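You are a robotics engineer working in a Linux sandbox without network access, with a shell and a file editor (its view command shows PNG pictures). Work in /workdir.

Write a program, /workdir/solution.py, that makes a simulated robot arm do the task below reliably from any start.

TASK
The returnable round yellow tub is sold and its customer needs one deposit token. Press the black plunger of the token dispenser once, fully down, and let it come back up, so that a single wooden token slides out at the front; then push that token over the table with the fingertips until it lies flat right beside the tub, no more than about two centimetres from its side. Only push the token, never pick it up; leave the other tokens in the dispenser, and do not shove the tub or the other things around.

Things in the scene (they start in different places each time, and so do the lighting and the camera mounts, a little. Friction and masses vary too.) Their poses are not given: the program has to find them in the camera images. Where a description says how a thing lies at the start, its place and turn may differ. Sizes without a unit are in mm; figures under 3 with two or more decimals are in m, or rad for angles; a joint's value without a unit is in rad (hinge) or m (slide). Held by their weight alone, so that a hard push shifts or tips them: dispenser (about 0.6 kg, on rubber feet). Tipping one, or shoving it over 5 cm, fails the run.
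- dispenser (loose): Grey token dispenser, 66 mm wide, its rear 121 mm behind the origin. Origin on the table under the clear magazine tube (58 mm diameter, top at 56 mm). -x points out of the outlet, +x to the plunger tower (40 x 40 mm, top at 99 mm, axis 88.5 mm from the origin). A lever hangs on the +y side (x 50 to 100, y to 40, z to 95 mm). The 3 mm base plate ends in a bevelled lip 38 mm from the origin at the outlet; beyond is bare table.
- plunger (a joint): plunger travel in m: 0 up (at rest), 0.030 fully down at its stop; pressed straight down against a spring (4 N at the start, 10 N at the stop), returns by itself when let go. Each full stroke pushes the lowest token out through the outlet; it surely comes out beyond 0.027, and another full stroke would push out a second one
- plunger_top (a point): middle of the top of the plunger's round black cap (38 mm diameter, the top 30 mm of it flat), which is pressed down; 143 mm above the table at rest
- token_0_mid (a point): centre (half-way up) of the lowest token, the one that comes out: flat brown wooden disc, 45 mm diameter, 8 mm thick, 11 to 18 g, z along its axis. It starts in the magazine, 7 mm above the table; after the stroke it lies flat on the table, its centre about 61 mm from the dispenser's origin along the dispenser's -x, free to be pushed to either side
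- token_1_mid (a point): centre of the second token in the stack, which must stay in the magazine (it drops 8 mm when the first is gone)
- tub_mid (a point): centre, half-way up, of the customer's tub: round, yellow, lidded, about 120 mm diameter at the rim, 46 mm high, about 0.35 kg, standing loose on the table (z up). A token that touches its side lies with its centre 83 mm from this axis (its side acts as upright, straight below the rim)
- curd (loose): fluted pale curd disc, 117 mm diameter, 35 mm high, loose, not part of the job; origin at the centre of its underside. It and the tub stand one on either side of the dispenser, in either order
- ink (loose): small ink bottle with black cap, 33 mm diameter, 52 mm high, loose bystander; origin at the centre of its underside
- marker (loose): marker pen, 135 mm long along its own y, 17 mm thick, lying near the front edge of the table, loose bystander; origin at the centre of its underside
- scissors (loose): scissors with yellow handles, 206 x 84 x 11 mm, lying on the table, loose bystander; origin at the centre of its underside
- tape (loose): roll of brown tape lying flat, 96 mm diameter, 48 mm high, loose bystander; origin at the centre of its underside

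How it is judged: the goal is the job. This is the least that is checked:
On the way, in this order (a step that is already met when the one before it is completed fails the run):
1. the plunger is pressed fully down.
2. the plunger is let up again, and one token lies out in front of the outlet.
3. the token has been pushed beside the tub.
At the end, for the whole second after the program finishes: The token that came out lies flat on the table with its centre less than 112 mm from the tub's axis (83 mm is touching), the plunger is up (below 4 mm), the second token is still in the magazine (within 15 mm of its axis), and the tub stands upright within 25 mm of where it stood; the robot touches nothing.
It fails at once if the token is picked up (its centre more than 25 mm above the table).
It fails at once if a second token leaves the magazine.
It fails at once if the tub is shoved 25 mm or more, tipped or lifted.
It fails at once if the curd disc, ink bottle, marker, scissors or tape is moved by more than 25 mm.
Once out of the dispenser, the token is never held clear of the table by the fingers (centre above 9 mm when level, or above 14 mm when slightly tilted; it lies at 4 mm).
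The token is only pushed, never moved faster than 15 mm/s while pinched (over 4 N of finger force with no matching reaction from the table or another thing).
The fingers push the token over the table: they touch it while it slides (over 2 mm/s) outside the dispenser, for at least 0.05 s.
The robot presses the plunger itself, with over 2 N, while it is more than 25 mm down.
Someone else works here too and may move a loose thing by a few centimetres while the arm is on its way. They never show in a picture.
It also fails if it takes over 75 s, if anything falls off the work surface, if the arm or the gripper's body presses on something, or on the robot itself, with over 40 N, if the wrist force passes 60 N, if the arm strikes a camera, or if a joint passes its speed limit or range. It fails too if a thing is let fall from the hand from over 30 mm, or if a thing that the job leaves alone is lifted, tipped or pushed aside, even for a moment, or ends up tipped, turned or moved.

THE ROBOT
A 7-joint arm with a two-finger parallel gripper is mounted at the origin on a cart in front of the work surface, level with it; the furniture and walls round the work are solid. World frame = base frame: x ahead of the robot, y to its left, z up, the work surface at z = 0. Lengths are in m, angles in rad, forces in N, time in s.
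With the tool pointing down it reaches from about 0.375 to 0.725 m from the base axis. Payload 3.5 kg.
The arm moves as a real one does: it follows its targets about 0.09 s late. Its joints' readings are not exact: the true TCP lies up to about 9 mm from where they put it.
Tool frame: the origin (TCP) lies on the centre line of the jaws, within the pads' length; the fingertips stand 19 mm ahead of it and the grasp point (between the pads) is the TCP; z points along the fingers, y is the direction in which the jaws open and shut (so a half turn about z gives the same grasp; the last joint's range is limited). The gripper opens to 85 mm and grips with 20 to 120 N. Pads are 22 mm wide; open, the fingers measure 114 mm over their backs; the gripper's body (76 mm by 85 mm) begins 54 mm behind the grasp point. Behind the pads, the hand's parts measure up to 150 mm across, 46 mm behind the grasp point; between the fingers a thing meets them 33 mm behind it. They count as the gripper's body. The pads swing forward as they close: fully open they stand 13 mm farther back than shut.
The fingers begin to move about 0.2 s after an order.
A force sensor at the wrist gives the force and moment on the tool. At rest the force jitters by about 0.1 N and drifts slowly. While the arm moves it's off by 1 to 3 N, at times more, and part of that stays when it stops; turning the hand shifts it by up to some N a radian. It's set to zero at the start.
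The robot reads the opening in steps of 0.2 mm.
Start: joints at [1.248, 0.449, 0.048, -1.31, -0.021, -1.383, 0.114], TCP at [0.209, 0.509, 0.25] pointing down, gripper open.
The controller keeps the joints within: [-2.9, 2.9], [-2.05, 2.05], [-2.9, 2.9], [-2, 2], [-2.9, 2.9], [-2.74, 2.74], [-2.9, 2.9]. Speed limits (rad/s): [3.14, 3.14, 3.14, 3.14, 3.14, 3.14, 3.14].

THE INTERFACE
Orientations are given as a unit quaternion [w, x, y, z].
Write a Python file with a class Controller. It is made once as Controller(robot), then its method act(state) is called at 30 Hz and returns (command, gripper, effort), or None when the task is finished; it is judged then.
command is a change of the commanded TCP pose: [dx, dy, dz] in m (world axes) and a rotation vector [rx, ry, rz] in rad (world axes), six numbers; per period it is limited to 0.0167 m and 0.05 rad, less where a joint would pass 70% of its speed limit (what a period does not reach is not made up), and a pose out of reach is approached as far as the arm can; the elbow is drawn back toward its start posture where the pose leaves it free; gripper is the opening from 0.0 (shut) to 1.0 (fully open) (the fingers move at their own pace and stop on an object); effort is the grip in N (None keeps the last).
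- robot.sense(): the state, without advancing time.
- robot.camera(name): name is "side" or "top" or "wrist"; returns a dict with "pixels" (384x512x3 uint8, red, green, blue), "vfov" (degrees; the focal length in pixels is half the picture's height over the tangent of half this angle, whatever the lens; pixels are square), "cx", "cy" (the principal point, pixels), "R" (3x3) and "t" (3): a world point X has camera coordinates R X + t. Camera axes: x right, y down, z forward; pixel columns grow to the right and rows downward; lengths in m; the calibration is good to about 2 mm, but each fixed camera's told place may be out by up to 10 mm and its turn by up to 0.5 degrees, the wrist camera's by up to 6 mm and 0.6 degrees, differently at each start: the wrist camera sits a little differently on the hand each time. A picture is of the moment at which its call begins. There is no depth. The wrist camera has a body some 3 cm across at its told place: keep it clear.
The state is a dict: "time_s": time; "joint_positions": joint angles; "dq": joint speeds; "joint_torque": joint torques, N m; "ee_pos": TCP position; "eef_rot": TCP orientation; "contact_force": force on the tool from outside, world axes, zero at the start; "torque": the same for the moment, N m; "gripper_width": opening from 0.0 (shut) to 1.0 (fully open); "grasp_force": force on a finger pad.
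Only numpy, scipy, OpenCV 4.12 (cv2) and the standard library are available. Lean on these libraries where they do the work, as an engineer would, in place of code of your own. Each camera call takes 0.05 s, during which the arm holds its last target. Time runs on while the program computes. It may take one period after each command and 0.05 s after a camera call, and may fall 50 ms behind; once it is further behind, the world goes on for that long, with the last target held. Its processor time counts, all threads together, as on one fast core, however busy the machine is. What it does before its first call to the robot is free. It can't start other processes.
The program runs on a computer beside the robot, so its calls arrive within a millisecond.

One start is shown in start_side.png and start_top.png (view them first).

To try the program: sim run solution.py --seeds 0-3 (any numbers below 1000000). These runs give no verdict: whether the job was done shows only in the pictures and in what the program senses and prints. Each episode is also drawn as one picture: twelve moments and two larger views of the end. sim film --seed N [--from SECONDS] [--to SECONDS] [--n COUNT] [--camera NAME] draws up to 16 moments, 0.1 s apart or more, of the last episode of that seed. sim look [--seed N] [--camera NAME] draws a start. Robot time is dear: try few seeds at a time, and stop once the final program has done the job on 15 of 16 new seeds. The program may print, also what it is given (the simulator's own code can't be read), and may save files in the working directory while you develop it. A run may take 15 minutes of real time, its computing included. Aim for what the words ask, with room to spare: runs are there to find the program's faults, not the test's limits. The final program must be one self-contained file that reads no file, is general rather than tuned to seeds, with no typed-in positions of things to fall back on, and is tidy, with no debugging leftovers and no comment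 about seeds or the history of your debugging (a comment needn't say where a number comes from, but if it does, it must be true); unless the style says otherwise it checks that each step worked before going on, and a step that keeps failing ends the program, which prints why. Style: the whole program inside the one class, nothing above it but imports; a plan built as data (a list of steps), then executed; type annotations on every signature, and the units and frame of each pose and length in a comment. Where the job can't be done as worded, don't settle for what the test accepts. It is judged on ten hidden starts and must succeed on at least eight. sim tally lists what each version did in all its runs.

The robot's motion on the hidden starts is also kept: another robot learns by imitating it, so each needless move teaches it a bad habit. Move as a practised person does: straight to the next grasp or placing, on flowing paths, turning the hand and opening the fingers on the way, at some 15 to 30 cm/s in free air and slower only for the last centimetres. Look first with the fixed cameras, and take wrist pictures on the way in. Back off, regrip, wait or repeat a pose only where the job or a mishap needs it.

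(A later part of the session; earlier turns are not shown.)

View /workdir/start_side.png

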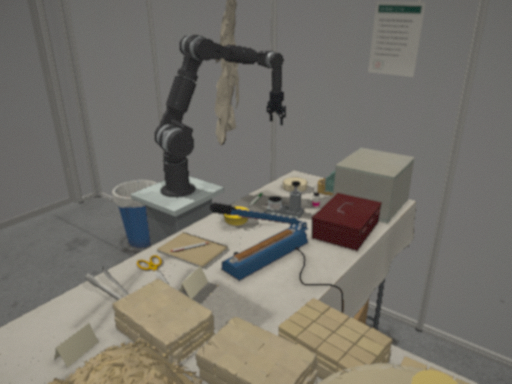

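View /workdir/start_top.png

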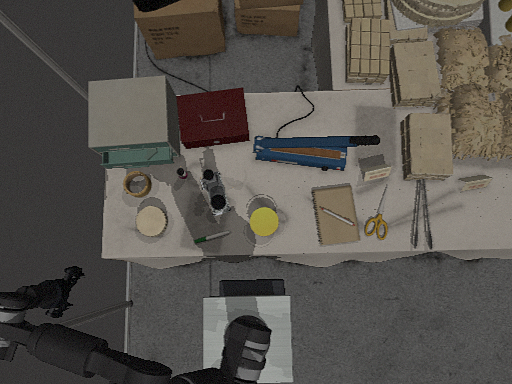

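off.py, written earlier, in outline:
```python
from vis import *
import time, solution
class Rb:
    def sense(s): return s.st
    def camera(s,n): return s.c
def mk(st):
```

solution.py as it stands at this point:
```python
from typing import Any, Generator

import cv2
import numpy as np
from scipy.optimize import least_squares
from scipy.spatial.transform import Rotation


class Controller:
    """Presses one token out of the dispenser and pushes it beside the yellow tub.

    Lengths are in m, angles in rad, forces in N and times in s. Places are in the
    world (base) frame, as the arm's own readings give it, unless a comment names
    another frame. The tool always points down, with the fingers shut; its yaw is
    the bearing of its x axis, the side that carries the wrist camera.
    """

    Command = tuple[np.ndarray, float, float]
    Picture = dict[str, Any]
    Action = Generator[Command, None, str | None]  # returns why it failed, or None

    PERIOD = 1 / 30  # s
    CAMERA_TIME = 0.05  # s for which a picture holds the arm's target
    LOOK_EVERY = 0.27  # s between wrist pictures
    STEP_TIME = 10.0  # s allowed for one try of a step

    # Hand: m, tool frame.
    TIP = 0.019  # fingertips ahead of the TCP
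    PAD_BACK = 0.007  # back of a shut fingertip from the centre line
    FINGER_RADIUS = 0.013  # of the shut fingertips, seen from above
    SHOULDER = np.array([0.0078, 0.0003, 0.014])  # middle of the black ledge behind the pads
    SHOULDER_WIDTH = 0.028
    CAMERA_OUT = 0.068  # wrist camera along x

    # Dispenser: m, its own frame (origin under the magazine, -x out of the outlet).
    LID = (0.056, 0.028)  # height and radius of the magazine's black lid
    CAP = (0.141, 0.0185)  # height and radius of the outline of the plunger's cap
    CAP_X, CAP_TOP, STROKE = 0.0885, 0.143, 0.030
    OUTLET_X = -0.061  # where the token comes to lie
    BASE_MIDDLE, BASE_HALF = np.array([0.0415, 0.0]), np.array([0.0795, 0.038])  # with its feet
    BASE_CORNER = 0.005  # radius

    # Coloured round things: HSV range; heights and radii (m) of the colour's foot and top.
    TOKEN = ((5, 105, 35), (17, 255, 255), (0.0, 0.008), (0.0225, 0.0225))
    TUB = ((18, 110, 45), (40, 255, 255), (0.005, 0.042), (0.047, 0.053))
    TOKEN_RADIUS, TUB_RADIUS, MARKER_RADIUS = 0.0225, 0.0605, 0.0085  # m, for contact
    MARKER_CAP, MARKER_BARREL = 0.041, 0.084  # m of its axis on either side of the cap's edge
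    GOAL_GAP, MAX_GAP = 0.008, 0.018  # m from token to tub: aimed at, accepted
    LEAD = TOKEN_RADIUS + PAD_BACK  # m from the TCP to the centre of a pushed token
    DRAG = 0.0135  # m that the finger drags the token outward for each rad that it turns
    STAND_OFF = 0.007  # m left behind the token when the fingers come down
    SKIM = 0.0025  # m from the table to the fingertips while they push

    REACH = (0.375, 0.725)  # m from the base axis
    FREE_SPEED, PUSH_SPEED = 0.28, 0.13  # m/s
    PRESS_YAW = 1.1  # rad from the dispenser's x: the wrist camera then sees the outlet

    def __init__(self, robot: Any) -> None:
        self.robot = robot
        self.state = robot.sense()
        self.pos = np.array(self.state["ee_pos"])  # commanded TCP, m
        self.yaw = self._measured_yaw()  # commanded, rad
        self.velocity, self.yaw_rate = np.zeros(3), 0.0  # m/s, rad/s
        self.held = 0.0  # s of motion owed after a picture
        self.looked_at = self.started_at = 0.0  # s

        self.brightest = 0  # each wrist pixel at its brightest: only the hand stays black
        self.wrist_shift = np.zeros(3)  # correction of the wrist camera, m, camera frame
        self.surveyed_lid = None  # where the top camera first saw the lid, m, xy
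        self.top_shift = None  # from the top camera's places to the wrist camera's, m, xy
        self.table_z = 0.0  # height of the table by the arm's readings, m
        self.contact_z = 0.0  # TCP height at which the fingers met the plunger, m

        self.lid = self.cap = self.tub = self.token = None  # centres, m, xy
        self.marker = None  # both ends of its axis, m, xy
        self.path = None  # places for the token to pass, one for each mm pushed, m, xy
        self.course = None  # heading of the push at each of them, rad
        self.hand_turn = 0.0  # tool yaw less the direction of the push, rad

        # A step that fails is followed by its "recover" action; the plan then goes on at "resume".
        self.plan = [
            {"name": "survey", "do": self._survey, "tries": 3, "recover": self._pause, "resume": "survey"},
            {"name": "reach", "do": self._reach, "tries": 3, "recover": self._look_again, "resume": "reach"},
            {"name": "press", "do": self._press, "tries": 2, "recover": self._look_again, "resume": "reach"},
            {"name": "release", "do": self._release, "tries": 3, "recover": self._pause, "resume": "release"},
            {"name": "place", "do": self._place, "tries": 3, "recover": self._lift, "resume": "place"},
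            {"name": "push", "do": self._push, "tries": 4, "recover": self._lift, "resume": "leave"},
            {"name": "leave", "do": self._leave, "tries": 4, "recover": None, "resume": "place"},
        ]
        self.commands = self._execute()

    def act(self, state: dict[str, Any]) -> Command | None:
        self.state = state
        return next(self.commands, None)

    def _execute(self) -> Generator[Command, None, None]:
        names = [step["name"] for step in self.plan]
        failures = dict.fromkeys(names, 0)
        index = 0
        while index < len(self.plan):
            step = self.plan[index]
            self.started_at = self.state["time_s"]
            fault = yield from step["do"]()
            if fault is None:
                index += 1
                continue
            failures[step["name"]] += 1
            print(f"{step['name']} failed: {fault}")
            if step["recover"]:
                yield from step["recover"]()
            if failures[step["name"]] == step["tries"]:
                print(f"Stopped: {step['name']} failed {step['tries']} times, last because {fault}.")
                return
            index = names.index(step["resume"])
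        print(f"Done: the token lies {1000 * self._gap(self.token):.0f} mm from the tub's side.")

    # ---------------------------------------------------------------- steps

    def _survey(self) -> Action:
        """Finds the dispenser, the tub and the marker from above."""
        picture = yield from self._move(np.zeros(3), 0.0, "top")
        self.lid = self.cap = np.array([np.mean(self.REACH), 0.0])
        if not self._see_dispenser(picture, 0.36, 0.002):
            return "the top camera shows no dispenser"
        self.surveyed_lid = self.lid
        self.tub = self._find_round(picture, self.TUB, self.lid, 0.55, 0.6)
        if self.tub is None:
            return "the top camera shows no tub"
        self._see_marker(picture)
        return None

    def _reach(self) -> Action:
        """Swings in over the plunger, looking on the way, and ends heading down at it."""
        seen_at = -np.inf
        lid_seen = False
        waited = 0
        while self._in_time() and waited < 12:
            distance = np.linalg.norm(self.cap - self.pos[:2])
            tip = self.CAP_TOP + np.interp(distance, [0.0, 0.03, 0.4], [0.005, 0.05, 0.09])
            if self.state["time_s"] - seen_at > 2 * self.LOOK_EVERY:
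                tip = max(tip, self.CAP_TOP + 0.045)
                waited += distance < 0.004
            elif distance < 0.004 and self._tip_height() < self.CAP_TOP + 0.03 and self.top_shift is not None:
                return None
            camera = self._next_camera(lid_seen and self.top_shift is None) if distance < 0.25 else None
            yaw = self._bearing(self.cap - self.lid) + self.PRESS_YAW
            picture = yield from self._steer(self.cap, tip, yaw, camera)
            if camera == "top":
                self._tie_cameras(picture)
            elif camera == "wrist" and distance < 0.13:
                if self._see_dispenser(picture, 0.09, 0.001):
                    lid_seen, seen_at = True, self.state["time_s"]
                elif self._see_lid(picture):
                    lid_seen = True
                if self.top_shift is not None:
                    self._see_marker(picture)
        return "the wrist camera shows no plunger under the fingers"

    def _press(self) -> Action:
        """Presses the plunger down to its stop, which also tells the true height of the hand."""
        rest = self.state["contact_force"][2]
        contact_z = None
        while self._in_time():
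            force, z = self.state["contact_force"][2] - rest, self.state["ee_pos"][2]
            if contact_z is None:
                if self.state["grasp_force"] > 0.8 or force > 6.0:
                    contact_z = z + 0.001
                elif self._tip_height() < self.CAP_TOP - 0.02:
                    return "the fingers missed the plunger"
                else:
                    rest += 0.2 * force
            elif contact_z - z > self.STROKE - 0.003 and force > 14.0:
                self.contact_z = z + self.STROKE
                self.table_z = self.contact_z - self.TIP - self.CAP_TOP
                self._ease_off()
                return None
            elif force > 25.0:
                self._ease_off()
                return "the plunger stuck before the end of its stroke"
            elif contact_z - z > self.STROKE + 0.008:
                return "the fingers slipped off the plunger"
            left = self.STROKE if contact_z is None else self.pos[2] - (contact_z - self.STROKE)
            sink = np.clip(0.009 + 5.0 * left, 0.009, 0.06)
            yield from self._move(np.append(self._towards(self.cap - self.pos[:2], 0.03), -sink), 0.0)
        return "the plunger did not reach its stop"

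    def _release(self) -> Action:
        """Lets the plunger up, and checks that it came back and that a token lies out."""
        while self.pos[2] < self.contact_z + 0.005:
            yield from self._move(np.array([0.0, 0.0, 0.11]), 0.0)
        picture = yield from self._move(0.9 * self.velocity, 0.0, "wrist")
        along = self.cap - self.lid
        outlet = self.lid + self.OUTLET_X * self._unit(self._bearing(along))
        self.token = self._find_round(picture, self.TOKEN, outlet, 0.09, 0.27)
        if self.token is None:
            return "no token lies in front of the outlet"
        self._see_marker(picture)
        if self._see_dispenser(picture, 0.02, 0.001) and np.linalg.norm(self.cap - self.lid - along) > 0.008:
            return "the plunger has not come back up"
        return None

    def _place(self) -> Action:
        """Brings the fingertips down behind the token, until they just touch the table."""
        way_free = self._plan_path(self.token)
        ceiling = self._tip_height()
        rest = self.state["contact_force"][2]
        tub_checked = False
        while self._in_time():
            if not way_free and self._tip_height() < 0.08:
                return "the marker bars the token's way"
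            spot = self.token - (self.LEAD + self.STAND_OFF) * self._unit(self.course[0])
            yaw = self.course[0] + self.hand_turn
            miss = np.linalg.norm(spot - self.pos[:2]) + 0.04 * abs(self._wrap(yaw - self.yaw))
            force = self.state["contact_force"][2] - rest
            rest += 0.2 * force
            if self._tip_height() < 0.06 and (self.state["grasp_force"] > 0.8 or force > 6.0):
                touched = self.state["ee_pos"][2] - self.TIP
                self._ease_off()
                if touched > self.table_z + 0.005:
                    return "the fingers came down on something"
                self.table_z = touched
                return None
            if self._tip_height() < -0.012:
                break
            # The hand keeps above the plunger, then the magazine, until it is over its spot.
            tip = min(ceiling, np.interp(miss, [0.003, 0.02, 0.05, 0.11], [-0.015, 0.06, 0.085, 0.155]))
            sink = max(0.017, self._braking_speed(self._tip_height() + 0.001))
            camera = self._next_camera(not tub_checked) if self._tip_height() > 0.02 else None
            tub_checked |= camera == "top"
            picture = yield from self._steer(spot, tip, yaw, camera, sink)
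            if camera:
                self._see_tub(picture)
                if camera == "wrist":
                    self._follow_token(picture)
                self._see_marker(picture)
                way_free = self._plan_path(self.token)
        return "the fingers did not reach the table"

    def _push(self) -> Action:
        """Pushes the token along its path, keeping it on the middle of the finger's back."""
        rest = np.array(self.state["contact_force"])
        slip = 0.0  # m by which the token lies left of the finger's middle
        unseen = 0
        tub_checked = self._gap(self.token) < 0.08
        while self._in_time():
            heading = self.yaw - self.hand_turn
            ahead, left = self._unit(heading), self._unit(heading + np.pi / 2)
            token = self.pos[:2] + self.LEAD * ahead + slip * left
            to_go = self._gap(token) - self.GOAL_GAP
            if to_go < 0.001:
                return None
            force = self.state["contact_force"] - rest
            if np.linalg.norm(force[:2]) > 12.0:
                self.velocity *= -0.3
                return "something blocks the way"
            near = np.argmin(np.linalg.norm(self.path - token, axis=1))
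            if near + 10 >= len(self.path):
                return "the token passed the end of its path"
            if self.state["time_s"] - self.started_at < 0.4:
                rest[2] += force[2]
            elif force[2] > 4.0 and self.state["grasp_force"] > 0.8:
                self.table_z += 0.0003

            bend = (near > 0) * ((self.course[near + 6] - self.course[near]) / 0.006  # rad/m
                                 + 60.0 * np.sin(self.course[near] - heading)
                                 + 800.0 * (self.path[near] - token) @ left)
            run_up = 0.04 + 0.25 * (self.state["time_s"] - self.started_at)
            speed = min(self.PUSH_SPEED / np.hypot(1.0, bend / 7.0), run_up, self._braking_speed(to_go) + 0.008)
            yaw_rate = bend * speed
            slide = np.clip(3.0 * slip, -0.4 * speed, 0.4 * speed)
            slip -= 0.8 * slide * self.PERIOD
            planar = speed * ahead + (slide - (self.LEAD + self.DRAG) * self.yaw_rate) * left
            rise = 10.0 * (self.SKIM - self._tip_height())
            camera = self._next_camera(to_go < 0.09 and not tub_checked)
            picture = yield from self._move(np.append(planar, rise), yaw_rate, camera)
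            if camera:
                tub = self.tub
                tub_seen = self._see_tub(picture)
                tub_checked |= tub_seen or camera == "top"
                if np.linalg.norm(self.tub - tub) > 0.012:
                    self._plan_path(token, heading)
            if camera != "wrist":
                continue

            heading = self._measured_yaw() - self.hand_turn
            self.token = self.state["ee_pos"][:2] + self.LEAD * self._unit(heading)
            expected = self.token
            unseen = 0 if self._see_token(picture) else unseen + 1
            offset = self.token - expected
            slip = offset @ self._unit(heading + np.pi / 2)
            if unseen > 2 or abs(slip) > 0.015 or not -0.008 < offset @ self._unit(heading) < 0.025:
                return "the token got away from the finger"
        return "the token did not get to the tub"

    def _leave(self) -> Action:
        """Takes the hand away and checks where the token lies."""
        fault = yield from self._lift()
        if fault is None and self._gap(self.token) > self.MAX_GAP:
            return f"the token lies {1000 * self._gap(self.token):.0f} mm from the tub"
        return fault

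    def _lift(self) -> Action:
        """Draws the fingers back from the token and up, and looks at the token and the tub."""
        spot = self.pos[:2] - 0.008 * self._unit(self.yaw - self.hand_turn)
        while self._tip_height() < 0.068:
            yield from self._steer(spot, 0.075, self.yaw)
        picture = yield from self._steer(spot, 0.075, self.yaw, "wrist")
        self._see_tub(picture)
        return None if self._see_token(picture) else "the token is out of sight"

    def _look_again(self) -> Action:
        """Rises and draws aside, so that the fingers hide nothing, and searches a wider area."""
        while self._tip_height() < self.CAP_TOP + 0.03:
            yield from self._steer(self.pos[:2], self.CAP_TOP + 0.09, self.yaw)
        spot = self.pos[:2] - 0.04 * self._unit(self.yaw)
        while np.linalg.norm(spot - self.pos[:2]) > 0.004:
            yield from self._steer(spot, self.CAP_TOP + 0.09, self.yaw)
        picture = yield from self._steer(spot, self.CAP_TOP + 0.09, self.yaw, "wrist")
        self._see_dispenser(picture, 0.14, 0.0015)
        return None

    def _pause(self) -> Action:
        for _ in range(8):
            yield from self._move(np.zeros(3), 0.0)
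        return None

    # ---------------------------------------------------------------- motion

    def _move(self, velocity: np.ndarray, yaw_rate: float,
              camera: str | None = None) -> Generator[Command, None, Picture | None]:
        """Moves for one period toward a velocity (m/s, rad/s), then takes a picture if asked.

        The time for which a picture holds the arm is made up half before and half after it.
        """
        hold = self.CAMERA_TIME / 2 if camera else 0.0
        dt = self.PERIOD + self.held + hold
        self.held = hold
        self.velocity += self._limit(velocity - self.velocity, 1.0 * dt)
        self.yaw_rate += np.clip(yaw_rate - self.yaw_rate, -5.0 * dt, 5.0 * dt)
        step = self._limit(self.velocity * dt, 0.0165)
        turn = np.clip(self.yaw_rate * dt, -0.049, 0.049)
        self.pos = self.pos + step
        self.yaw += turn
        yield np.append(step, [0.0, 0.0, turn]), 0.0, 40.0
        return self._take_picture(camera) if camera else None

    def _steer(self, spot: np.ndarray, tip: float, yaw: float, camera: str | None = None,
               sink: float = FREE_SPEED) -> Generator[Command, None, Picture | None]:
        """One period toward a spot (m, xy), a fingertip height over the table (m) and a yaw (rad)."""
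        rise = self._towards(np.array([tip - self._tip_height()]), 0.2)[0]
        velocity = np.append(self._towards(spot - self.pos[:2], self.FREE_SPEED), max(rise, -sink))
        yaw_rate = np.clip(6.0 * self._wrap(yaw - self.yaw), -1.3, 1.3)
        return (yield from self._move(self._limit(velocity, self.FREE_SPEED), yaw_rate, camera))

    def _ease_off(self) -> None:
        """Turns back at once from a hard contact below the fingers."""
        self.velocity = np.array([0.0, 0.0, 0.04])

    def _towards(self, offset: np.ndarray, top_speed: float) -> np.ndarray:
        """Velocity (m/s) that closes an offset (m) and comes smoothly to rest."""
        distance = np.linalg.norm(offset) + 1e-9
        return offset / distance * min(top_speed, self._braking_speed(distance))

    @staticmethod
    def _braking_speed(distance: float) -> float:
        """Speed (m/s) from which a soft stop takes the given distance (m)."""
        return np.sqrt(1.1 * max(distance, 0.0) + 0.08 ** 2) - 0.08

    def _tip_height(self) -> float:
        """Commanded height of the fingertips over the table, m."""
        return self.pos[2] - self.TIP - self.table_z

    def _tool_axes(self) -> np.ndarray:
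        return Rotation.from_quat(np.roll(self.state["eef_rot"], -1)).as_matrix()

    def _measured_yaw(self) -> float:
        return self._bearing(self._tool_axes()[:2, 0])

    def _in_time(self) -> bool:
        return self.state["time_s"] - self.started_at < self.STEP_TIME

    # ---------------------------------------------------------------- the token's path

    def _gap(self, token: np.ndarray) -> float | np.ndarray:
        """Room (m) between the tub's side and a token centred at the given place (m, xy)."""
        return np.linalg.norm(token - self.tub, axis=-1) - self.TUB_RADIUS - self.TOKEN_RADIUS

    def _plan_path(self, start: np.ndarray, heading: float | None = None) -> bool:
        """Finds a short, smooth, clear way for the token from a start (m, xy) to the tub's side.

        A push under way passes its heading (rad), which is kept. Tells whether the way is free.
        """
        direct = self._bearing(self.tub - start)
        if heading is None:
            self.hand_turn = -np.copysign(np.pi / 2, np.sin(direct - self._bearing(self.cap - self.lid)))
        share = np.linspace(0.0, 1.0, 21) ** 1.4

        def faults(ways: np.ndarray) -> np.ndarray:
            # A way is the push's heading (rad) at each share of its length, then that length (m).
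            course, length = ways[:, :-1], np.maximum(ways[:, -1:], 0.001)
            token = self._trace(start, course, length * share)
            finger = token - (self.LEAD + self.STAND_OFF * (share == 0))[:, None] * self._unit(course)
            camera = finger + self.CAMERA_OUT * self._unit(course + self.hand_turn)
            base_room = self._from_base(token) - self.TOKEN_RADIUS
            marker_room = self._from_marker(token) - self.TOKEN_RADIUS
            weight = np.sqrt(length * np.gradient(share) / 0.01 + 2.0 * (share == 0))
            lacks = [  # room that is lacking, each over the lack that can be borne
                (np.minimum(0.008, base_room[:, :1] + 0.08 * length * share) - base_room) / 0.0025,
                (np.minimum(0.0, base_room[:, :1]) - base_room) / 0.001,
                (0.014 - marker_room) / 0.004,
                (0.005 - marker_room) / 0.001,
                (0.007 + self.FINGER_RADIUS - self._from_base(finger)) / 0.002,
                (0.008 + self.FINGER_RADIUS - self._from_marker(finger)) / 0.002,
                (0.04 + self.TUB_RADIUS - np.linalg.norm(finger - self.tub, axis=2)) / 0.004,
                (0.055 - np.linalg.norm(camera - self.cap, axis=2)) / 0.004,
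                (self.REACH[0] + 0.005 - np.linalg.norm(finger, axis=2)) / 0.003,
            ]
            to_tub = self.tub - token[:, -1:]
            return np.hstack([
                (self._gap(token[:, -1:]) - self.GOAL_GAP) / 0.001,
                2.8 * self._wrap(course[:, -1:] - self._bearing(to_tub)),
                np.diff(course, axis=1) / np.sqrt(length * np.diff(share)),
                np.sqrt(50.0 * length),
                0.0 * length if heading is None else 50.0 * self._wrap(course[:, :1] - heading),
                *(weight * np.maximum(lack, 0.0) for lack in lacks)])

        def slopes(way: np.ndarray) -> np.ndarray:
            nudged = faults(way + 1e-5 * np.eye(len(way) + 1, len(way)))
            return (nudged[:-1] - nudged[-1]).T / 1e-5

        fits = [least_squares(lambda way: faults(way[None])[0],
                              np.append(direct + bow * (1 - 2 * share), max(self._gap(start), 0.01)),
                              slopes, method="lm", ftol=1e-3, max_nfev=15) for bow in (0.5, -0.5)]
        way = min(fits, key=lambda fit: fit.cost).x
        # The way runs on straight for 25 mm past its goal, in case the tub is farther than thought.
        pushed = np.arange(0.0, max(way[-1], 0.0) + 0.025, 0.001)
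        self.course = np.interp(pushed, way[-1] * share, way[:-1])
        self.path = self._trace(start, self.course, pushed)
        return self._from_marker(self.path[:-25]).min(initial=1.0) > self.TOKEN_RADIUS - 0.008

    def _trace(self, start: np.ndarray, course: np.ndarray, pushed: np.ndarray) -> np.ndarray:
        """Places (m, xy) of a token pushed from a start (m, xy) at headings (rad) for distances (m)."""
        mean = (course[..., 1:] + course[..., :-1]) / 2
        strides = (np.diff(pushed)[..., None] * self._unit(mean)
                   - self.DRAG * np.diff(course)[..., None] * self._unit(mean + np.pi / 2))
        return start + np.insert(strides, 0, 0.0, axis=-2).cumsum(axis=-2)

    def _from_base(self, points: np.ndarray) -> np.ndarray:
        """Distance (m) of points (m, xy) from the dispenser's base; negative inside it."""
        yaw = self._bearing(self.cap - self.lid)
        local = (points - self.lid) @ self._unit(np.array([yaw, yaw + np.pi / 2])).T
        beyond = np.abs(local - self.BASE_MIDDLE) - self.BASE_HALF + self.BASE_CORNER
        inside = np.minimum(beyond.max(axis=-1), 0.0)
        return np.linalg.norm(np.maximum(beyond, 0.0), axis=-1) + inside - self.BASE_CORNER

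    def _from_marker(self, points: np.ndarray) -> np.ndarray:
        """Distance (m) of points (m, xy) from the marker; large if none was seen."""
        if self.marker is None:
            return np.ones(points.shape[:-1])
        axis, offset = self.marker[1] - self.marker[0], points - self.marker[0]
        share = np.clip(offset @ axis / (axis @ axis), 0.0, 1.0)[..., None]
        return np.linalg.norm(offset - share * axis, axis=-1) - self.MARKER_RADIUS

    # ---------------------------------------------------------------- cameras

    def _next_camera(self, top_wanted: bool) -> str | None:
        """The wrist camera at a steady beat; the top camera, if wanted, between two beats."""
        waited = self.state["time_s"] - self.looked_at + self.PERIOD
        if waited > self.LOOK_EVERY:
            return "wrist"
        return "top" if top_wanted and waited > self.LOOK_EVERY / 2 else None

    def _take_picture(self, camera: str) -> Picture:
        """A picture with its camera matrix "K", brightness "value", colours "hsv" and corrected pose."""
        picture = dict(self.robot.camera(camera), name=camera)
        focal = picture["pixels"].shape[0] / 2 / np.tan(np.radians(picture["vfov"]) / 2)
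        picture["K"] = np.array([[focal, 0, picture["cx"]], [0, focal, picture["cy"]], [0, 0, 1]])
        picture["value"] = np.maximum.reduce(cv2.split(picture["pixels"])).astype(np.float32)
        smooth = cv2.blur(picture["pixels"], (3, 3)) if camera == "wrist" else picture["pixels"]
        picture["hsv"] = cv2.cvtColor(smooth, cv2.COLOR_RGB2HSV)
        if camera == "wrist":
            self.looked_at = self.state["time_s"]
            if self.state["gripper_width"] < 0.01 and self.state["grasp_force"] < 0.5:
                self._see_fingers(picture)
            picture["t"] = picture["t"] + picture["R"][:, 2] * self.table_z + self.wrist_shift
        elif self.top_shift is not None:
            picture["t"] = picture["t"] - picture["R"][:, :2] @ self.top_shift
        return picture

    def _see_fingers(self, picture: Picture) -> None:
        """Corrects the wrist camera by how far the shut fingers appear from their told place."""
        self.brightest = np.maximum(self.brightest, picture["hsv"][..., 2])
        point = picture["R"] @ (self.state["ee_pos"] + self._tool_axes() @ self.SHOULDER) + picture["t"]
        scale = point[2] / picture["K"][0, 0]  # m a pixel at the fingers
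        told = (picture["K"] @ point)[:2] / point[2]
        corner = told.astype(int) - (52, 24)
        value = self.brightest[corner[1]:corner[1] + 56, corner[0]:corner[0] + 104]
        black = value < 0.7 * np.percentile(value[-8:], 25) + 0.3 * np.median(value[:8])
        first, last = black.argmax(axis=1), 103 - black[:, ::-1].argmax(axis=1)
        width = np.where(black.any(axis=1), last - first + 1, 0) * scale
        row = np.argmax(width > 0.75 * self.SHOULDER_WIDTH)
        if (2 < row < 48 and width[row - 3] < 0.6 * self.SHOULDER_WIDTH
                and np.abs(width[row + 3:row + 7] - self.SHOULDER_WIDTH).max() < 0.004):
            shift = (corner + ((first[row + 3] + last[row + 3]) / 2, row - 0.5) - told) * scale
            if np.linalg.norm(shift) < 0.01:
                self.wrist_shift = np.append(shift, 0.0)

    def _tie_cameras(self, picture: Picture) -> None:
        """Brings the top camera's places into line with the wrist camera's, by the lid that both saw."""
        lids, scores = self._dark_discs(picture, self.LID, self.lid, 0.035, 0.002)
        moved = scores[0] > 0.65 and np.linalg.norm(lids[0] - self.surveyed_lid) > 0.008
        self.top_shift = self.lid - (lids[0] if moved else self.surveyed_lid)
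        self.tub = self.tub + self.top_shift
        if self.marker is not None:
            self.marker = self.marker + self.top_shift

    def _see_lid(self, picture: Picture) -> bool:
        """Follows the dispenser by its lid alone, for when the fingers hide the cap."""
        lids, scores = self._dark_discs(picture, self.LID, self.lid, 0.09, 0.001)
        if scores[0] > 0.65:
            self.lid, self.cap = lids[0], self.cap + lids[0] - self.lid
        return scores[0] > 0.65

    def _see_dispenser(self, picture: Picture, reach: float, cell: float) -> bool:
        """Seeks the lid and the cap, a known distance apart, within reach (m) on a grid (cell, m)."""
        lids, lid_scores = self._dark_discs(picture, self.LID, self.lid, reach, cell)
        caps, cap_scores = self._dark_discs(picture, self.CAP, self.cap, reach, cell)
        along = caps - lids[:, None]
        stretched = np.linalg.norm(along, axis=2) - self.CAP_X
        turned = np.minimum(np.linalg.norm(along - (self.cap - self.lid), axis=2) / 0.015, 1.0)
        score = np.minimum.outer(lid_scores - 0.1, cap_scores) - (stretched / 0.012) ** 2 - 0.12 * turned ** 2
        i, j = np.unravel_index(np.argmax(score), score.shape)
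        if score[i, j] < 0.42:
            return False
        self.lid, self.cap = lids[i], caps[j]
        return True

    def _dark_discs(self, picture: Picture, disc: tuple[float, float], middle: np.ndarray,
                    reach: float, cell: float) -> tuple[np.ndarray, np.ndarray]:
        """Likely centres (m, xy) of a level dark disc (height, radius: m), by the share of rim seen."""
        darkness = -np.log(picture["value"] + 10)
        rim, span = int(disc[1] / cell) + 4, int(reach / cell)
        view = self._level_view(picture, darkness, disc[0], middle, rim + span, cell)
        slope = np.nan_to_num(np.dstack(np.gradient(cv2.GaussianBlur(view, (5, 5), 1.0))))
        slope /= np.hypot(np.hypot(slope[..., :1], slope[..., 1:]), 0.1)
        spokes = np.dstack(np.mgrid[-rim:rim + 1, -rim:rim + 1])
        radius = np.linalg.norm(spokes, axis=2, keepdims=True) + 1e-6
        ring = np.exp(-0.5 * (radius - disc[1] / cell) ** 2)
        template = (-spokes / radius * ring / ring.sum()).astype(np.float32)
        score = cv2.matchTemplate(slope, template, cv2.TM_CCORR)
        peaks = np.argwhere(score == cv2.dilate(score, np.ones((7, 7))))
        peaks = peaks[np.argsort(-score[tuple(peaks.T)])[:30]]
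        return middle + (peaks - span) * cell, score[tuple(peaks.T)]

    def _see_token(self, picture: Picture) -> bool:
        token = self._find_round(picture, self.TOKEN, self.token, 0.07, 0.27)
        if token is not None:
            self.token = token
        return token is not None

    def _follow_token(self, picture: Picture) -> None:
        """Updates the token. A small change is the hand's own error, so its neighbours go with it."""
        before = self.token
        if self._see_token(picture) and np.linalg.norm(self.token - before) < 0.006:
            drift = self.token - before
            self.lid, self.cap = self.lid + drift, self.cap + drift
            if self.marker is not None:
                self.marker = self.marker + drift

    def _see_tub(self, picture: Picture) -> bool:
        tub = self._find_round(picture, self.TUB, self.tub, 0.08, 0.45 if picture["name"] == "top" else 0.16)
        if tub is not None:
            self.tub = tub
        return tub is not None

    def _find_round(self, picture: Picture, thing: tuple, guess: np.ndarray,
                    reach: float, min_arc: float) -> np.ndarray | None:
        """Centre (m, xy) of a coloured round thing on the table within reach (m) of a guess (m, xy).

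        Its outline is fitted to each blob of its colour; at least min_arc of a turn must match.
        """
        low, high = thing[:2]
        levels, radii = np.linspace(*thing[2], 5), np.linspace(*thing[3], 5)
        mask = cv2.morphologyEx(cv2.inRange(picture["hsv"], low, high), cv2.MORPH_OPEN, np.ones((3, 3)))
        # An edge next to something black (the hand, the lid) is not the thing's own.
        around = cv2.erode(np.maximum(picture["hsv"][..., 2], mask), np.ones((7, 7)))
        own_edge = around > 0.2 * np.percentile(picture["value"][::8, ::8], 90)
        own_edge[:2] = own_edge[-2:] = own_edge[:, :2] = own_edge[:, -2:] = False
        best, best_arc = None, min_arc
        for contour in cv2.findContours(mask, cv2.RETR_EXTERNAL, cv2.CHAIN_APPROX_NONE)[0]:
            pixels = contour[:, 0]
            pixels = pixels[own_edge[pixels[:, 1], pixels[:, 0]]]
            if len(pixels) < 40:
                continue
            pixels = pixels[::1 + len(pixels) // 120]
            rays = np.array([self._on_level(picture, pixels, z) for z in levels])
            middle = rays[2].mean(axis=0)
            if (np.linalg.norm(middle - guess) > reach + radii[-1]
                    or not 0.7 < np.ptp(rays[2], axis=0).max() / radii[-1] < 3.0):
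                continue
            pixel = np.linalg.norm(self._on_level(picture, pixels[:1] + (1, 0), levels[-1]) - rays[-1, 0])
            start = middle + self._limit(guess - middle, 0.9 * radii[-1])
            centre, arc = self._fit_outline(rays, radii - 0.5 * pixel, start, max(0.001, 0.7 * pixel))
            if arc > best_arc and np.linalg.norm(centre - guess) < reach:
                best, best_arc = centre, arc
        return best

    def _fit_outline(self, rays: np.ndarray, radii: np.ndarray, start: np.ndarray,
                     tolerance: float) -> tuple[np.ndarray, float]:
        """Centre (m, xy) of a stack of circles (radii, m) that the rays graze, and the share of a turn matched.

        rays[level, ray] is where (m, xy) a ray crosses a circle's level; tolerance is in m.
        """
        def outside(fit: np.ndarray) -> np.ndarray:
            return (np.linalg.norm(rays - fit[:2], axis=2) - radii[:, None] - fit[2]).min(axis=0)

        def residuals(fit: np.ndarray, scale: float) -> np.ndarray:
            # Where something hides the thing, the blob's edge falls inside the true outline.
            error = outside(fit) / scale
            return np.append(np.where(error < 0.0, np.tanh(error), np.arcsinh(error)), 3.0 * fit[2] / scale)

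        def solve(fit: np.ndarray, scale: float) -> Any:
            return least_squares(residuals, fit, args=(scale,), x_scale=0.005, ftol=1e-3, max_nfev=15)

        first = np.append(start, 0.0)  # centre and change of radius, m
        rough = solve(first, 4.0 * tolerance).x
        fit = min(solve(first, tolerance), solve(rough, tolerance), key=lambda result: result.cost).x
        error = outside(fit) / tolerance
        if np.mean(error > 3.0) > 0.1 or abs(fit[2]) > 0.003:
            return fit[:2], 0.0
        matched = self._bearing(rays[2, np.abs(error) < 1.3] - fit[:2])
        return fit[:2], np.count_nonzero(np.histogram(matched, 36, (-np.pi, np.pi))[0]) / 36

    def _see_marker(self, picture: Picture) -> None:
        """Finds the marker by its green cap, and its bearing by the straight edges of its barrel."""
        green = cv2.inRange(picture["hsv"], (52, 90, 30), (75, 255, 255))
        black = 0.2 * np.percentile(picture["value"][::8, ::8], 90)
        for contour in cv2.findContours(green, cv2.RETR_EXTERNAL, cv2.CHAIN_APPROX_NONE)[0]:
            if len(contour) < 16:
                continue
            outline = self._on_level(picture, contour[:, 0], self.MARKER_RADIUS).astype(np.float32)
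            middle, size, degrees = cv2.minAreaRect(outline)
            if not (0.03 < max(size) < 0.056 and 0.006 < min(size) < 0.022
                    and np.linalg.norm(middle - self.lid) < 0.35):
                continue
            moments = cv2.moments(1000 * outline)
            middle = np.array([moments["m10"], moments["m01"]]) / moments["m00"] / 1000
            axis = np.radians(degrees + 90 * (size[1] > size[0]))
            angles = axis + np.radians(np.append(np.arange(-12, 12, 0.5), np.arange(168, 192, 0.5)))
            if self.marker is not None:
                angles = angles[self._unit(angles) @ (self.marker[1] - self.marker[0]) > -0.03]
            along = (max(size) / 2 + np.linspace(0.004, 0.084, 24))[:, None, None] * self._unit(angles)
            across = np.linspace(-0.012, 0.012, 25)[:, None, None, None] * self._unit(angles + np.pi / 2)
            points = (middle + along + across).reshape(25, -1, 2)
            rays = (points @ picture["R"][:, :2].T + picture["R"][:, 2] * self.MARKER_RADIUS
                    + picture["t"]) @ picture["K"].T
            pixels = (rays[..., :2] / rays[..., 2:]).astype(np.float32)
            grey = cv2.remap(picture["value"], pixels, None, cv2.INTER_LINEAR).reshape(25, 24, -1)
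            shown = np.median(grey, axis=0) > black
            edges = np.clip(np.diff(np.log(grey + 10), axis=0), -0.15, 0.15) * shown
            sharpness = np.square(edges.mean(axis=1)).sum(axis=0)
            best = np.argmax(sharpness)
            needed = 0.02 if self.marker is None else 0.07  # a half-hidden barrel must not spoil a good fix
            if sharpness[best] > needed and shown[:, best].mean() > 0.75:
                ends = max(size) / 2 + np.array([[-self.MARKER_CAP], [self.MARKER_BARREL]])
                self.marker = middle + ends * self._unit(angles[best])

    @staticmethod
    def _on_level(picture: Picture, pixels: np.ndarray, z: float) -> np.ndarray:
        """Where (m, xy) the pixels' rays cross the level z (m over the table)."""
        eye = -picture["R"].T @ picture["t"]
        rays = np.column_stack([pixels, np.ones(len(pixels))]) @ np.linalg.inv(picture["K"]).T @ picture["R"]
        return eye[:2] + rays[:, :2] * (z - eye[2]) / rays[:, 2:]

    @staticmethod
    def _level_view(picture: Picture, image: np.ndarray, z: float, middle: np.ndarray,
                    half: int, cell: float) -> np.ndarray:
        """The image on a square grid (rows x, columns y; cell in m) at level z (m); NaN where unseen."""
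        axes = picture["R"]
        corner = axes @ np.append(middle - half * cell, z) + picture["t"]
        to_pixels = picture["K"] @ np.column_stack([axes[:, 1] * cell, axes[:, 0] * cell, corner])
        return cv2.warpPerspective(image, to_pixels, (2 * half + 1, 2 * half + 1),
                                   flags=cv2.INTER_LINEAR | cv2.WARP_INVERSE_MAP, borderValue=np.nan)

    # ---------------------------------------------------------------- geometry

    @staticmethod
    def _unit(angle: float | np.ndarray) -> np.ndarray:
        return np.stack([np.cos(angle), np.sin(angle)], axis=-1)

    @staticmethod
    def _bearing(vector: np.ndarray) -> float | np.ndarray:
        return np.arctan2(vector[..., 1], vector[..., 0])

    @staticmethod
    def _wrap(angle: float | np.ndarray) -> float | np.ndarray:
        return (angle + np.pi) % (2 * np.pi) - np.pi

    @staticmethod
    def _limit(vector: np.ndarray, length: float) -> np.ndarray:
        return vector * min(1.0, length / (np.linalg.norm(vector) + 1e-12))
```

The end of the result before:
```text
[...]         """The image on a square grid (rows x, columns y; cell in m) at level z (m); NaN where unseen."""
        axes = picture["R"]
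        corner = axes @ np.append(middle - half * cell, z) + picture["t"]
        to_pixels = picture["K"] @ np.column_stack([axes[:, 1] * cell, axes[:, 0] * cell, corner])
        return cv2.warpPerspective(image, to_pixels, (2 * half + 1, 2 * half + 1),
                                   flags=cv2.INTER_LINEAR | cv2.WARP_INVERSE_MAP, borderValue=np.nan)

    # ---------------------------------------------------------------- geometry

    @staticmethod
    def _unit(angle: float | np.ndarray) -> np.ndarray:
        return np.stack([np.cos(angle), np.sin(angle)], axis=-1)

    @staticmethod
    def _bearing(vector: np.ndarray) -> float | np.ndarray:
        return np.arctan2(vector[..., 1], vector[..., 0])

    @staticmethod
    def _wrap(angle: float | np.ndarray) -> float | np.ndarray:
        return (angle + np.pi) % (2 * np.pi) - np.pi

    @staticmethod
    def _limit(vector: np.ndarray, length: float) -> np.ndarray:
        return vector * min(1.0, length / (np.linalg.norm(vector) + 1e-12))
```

```bash
cd /workdir; python3 - <<'E'
from off import *
import glob
for f in sorted(glob.glob('d/r*.pkl')):
    log,pics=pickle.load(open(f,'rb')); tz=[l[3]['tz'] for l in log if l[0]=='release'][0]; cz=tz+.162
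    L=[l for l in log if l[0]=='release'][-3:]+[l for l in log if l[0]=='place'][:2]
    i=[k for k,l in enumerate(log) if l[0]=='place'][0]
    print(f,' '.join('%.0f:%.1f'%(1000*(l[1]['ee_pos'][2]-cz),l[1]['grasp_force']) for l in L),'capseen',not np.allclose(log[i][3]['cap'],log[i-2][3]['cap']),((log[i][3]['cap']-log[i][3]['lid']-log[i-2][3]['cap']+log[i-2][3]['lid'])*1000).round())
E
```

```text
d/r480234.pkl -13:1.8 -10:1.3 -6:1.0 -2:0.4 7:0.0 capseen True [-2.  2.]
d/r483790.pkl -13:1.7 -9:1.2 -6:1.2 -2:0.3 8:0.0 capseen True [-1.  0.]
d/r486286.pkl -13:1.7 -9:1.5 -5:0.7 -2:0.7 8:0.0 capseen True [-1.  1.]
d/r491414.pkl -13:1.8 -9:1.6 -6:0.8 -2:1.0 8:0.0 capseen True [-1.  3.]
d/r494899.pkl -14:1.8 -10:1.4 -7:1.2 -3:0.9 7:0.0 capseen True [-2.  2.]
d/r495484.pkl -14:1.8 -10:1.4 -6:0.9 -3:0.5 7:0.0 capseen True [-2.  2.]
d/r496380.pkl -14:1.8 -10:1.4 -6:1.0 -2:0.9 7:0.0 capseen True [-2.  3.]
d/r497933.pkl -13:1.7 -10:1.4 -6:0.7 -2:0.5 8:0.0 capseen True [-1.  3.]
d/r498780.pkl -14:1.9 -11:1.5 -7:1.2 -3:0.5 7:0.0 capseen True [1. 3.]
d/r501188.pkl -13:1.7 -9:1.3 -5:0.9 -2:0.4 8:0.0 capseen True [-2.  1.]
d/r504021.pkl -14:1.8 -10:1.3 -6:1.4 -2:0.7 7:0.0 capseen True [-1.  3.]
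d/r511339.pkl -13:1.7 -9:1.4 -5:0.7 -1:0.5 8:0.0 capseen True [0. 2.]
d/r511788.pkl -14:1.8 -10:1.4 -6:1.1 -2:0.6 7:0.0 capseen True [-1.  2.]
d/r518185.pkl -13:1.7 -9:1.4 -5:0.8 -2:0.4 8:0.0 capseen True [-1.  3.]
d/r518400.pkl -13:1.8 -10:1.3 -6:1.0 -2:0.7 7:0.0 capseen True [-1.  2.]
d/r519362.pkl -14:1.9 -11:1.4 -7:1.4 -3:0.5 7:0.0 capseen True [-2.  2.]
d/r529854.pkl -13:1.8 -10:1.2 -6:1.4 -2:0.6 8:0.0 capseen True [-1.  2.]
```

```bash
cd /workdir; python3 - <<'E'
s=open('solution.py').read()
def rep(a,b):
    global s
    assert s.count(a)==1,a
    s=s.replace(a,b)
def block(a,b,new):
    global s
    i=s.index(a); j=s.index(b,i); s=s[:i]+new+s[j:]
rep("from typing import","from operator import attrgetter\nfrom typing import")
rep("key=lambda result: result.cost",'key=attrgetter("cost")')
rep("key=lambda fit: fit.cost",'key=attrgetter("cost")')
block('''        fits = [least_squares(lambda''','''        way = min(fits''','''        bows = [np.append(direct + bow * (1 - 2 * share), max(self._gap(start), 0.01)) for bow in (0.5, -0.5)]
        fits = [least_squares(fault, bow, slopes, method="lm", ftol=1e-3, max_nfev=15) for bow in bows]
''')
rep('''        def slopes(''','''        def fault(way: np.ndarray) -> np.ndarray:
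            return faults(way[None])[0]

        def slopes(''')
rep('''        self.lid = self.cap = np.array([np.mean(self.REACH), 0.0])
''','''        self.lid = self.cap = np.array([np.mean(self.REACH), 0.0])  # search all round the middle of the reach
''')
rep('''        seen_at = -np.inf
        lid_seen = False
        waited = 0
''','''        if self.token is not None:
            return None
        seen_at = -np.inf  # s, last sighting of the cap
        lid_seen = False
        waited = 0  # periods over the spot with no cap in sight
''')
rep('''            tip = self.CAP_TOP + np.interp(distance''','''            # The fingertips sink as they close in, but not near the cap until it has been seen.
            tip = self.CAP_TOP + np.interp(distance''')
rep('''        rest = self.state["contact_force"][2]
        contact_z = None
''','''        if self.token is not None:  # a token is out already: another stroke would bring a second
            return None
        rest = self.state["contact_force"][2]  # N, the sensor's reading in free air
        contact_z = None  # TCP height at first touch, m
''')
block('''        while self.pos[2] < self.contact_z + 0.005:''','''    def _place''','''        followed = False
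        while self.pos[2] < self.contact_z + 0.005:
            followed |= self.state["ee_pos"][2] > self.contact_z - 0.01 and self.state["grasp_force"] > 0.5
            yield from self._move(np.array([0.0, 0.0, 0.11]), 0.0)
        picture = yield from self._move(0.9 * self.velocity, 0.0, "wrist")
        if not self._see_outlet(picture):
            return "no token lies in front of the outlet"
        along = self.cap - self.lid
        seen_up = self._see_dispenser(picture, 0.02, 0.001) and np.linalg.norm(self.cap - self.lid - along) < 0.008
        self._see_marker(picture)
        return None if followed or seen_up else "the plunger has not come back up"

''')
rep('''    def _see_token(self''','''    def _see_outlet(self, picture: Picture) -> bool:
        """Tells whether a token lies out in front of the outlet, and notes where."""
        outlet = self.lid + self.OUTLET_X * self._unit(self._bearing(self.cap - self.lid))
        self.token = self._find_round(picture, self.TOKEN, outlet, 0.09, 0.27)
        return self.token is not None

    def _see_token(self''')
rep('''        self._see_dispenser(picture, 0.14, 0.0015)
''','''        self._see_dispenser(picture, 0.14, 0.0015)
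        if self.pressed:
            self._see_outlet(picture)
''')
rep('''        self.contact_z = 0.0 ''','''        self.pressed = False  # whether the fingers have met the plunger
        self.contact_z = 0.0 ''')
rep('''                    contact_z = z + 0.001
''','''                    contact_z, self.pressed = z + 0.001, True
''')
block('''            if self.state["time_s"] - self.started_at < 0.4:''','''            camera = self._next_camera(to_go''','''            if self.state["time_s"] - self.started_at < 0.4:  # still leaving the table
                rest[2] += force[2]
            elif force[2] > 4.0 and self.state["grasp_force"] > 0.8:  # scraping it
                self.table_z += 0.0003

            # Bend, rad/m: the path's own, and more to come back to its heading and its line.
            bend = (near > 0) * ((self.course[near + 6] - self.course[near]) / 0.006
                                 + 60.0 * np.sin(self.course[near] - heading)
                                 + 800.0 * (self.path[near] - token) @ left)
            run_up = 0.04 + 0.25 * (self.state["time_s"] - self.started_at)
            speed = min(self.PUSH_SPEED / np.hypot(1.0, bend / 7.0), run_up, self._braking_speed(to_go) + 0.008)
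            # The finger slides sideways to centre the token, and swings round it as the hand turns.
            slide = np.clip(3.0 * slip, -0.4 * speed, 0.4 * speed)
            slip -= 0.8 * slide * self.PERIOD
            planar = speed * ahead + (slide - (self.LEAD + self.DRAG) * self.yaw_rate) * left
            rise = 10.0 * (self.SKIM - self._tip_height())
''')
rep("np.append(planar, rise), yaw_rate, camera)","np.append(planar, rise), bend * speed, camera)")
rep("self.velocity *= -0.3\n","self.velocity *= -0.3  # recoil at once\n")
rep('''        unseen = 0
''','''        unseen = 0  # wrist pictures in a row without the token
''')
rep('''    def _pause(self) -> Action:
''','''    def _pause(self) -> Action:
        """Holds still for a moment before another look."""
''')
open('solution.py','w').write(s)
E
sed -n 283,345p solution.py; awk 'length>118' solution.py; grep -n lambda solution.py; sim run solution.py --seeds 100-107 2>&1 | grep -vE 'printed'; sim tally | tail -2
```

```text
            if camera:
                tub = self.tub
                tub_seen = self._see_tub(picture)
                tub_checked |= tub_seen or camera == "top"
                if np.linalg.norm(self.tub - tub) > 0.012:
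                    self._plan_path(token, heading)
            if camera != "wrist":
                continue

            heading = self._measured_yaw() - self.hand_turn
            self.token = self.state["ee_pos"][:2] + self.LEAD * self._unit(heading)
            expected = self.token
            unseen = 0 if self._see_token(picture) else unseen + 1
            offset = self.token - expected
            slip = offset @ self._unit(heading + np.pi / 2)
            if unseen > 2 or abs(slip) > 0.015 or not -0.008 < offset @ self._unit(heading) < 0.025:
                return "the token got away from the finger"
        return "the token did not get to the tub"

    def _leave(self) -> Action:
        """Takes the hand away and checks where the token lies."""
        fault = yield from self._lift()
        if fault is None and self._gap(self.token) > self.MAX_GAP:
            return f"the token lies {1000 * self._gap(self.token):.0f} mm from the tub"
        return fault

    def _lift(self) -> Action:
        """Draws the fingers back from the token and up, and looks at the token and the tub."""
        spot = self.pos[:2] - 0.008 * self._unit(self.yaw - self.hand_turn)
        while self._tip_height() < 0.068:
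            yield from self._steer(spot, 0.075, self.yaw)
        picture = yield from self._steer(spot, 0.075, self.yaw, "wrist")
        self._see_tub(picture)
        return None if self._see_token(picture) else "the token is out of sight"

    def _look_again(self) -> Action:
        """Rises and draws aside, so that the fingers hide nothing, and searches a wider area."""
        while self._tip_height() < self.CAP_TOP + 0.03:
            yield from self._steer(self.pos[:2], self.CAP_TOP + 0.09, self.yaw)
        spot = self.pos[:2] - 0.04 * self._unit(self.yaw)
        while np.linalg.norm(spot - self.pos[:2]) > 0.004:
            yield from self._steer(spot, self.CAP_TOP + 0.09, self.yaw)
        picture = yield from self._steer(spot, self.CAP_TOP + 0.09, self.yaw, "wrist")
        self._see_dispenser(picture, 0.14, 0.0015)
        if self.pressed:
            self._see_outlet(picture)
        return None

    def _pause(self) -> Action:
        """Holds still for a moment before another look."""
        for _ in range(8):
            yield from self._move(np.zeros(3), 0.0)
        return None

    # ---------------------------------------------------------------- motion

    def _move(self, velocity: np.ndarray, yaw_rate: float,
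              camera: str | None = None) -> Generator[Command, None, Picture | None]:
        """Moves for one period toward a velocity (m/s, rad/s), then takes a picture if asked.

        The time for which a picture holds the arm is made up half before and half after it.
        """
        hold = self.CAMERA_TIME / 2 if camera else 0.0
seed 100: ran (2.35 s)
  peaks (forces smoothed over 0.04 s; joint_speed as a share of its limit): {'wrist_N': 0.06, 'joint_speed': 0.0}
    survey failed: the top camera shows no dispenser
    survey failed: the top camera shows no dispenser
    survey failed: the top camera shows no dispenser
    Stopped: survey failed 3 times, last because the top camera shows no dispenser.
seed 101: ran (9.85 s)
  peaks (forces smoothed over 0.04 s; joint_speed as a share of its limit): {'wrist_N': 17.09, 'joint_speed': 0.38}
    Done: the token lies 10 mm from the tub's side.
seed 102: ran (9.7 s)
  peaks (forces smoothed over 0.04 s; joint_speed as a share of its limit): {'wrist_N': 19.38, 'joint_speed': 0.49}
    Done: the token lies 7 mm from the tub's side.
seed 103: ran (10.05 s)
  peaks (forces smoothed over 0.04 s; joint_speed as a share of its limit): {'wrist_N': 22.59, 'joint_speed': 0.42}
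    Done: the token lies 7 mm from the tub's side.
seed 104: ran (10.05 s)
  peaks (forces smoothed over 0.04 s; joint_speed as a share of its limit): {'wrist_N': 16.46, 'joint_speed': 0.48}
    Done: the token lies 7 mm from the tub's side.
seed 105: ran (9.53 s)
  peaks (forces smoothed over 0.04 s; joint_speed as a share of its limit): {'wrist_N': 17.12, 'joint_speed': 0.41}
    Done: the token lies 9 mm from the tub's side.
seed 106: ran (9.9 s)
  peaks (forces smoothed over 0.04 s; joint_speed as a share of its limit): {'wrist_N': 17.71, 'joint_speed': 0.36}
    Done: the token lies 8 mm from the tub's side.
seed 107: ran (9.6 s)
  peaks (forces smoothed over 0.04 s; joint_speed as a share of its limit): {'wrist_N': 17.17, 'joint_speed': 0.41}
    Done: the token lies 10 mm from the tub's side.
seed 100 drawn, picture: /workdir/pics/film_64_100.png
seed 101 drawn, picture: /workdir/pics/film_64_101.png
seed 102 drawn, picture: /workdir/pics/film_64_102.png
seed 103 drawn, picture: /workdir/pics/film_64_103.png
seed 104 drawn, picture: /workdir/pics/film_64_104.png
seed 105 drawn, picture: /workdir/pics/film_64_105.png
seed 106 drawn, picture: /workdir/pics/film_64_106.png
seed 107 drawn, picture: /workdir/pics/film_64_107.png
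8 run
version 10, dev.py: 5 runs, on seeds 0-1,9,12,14; peak wrist force 18 N, highest fall 1 mm, largest shift of a thing to be left alone 8 mm
version 11, solution.py as it stands: 8 runs, on seeds 100-107; peak wrist force 23 N, highest fall 1 mm, largest shift of a thing to be left alone 8 mm
```

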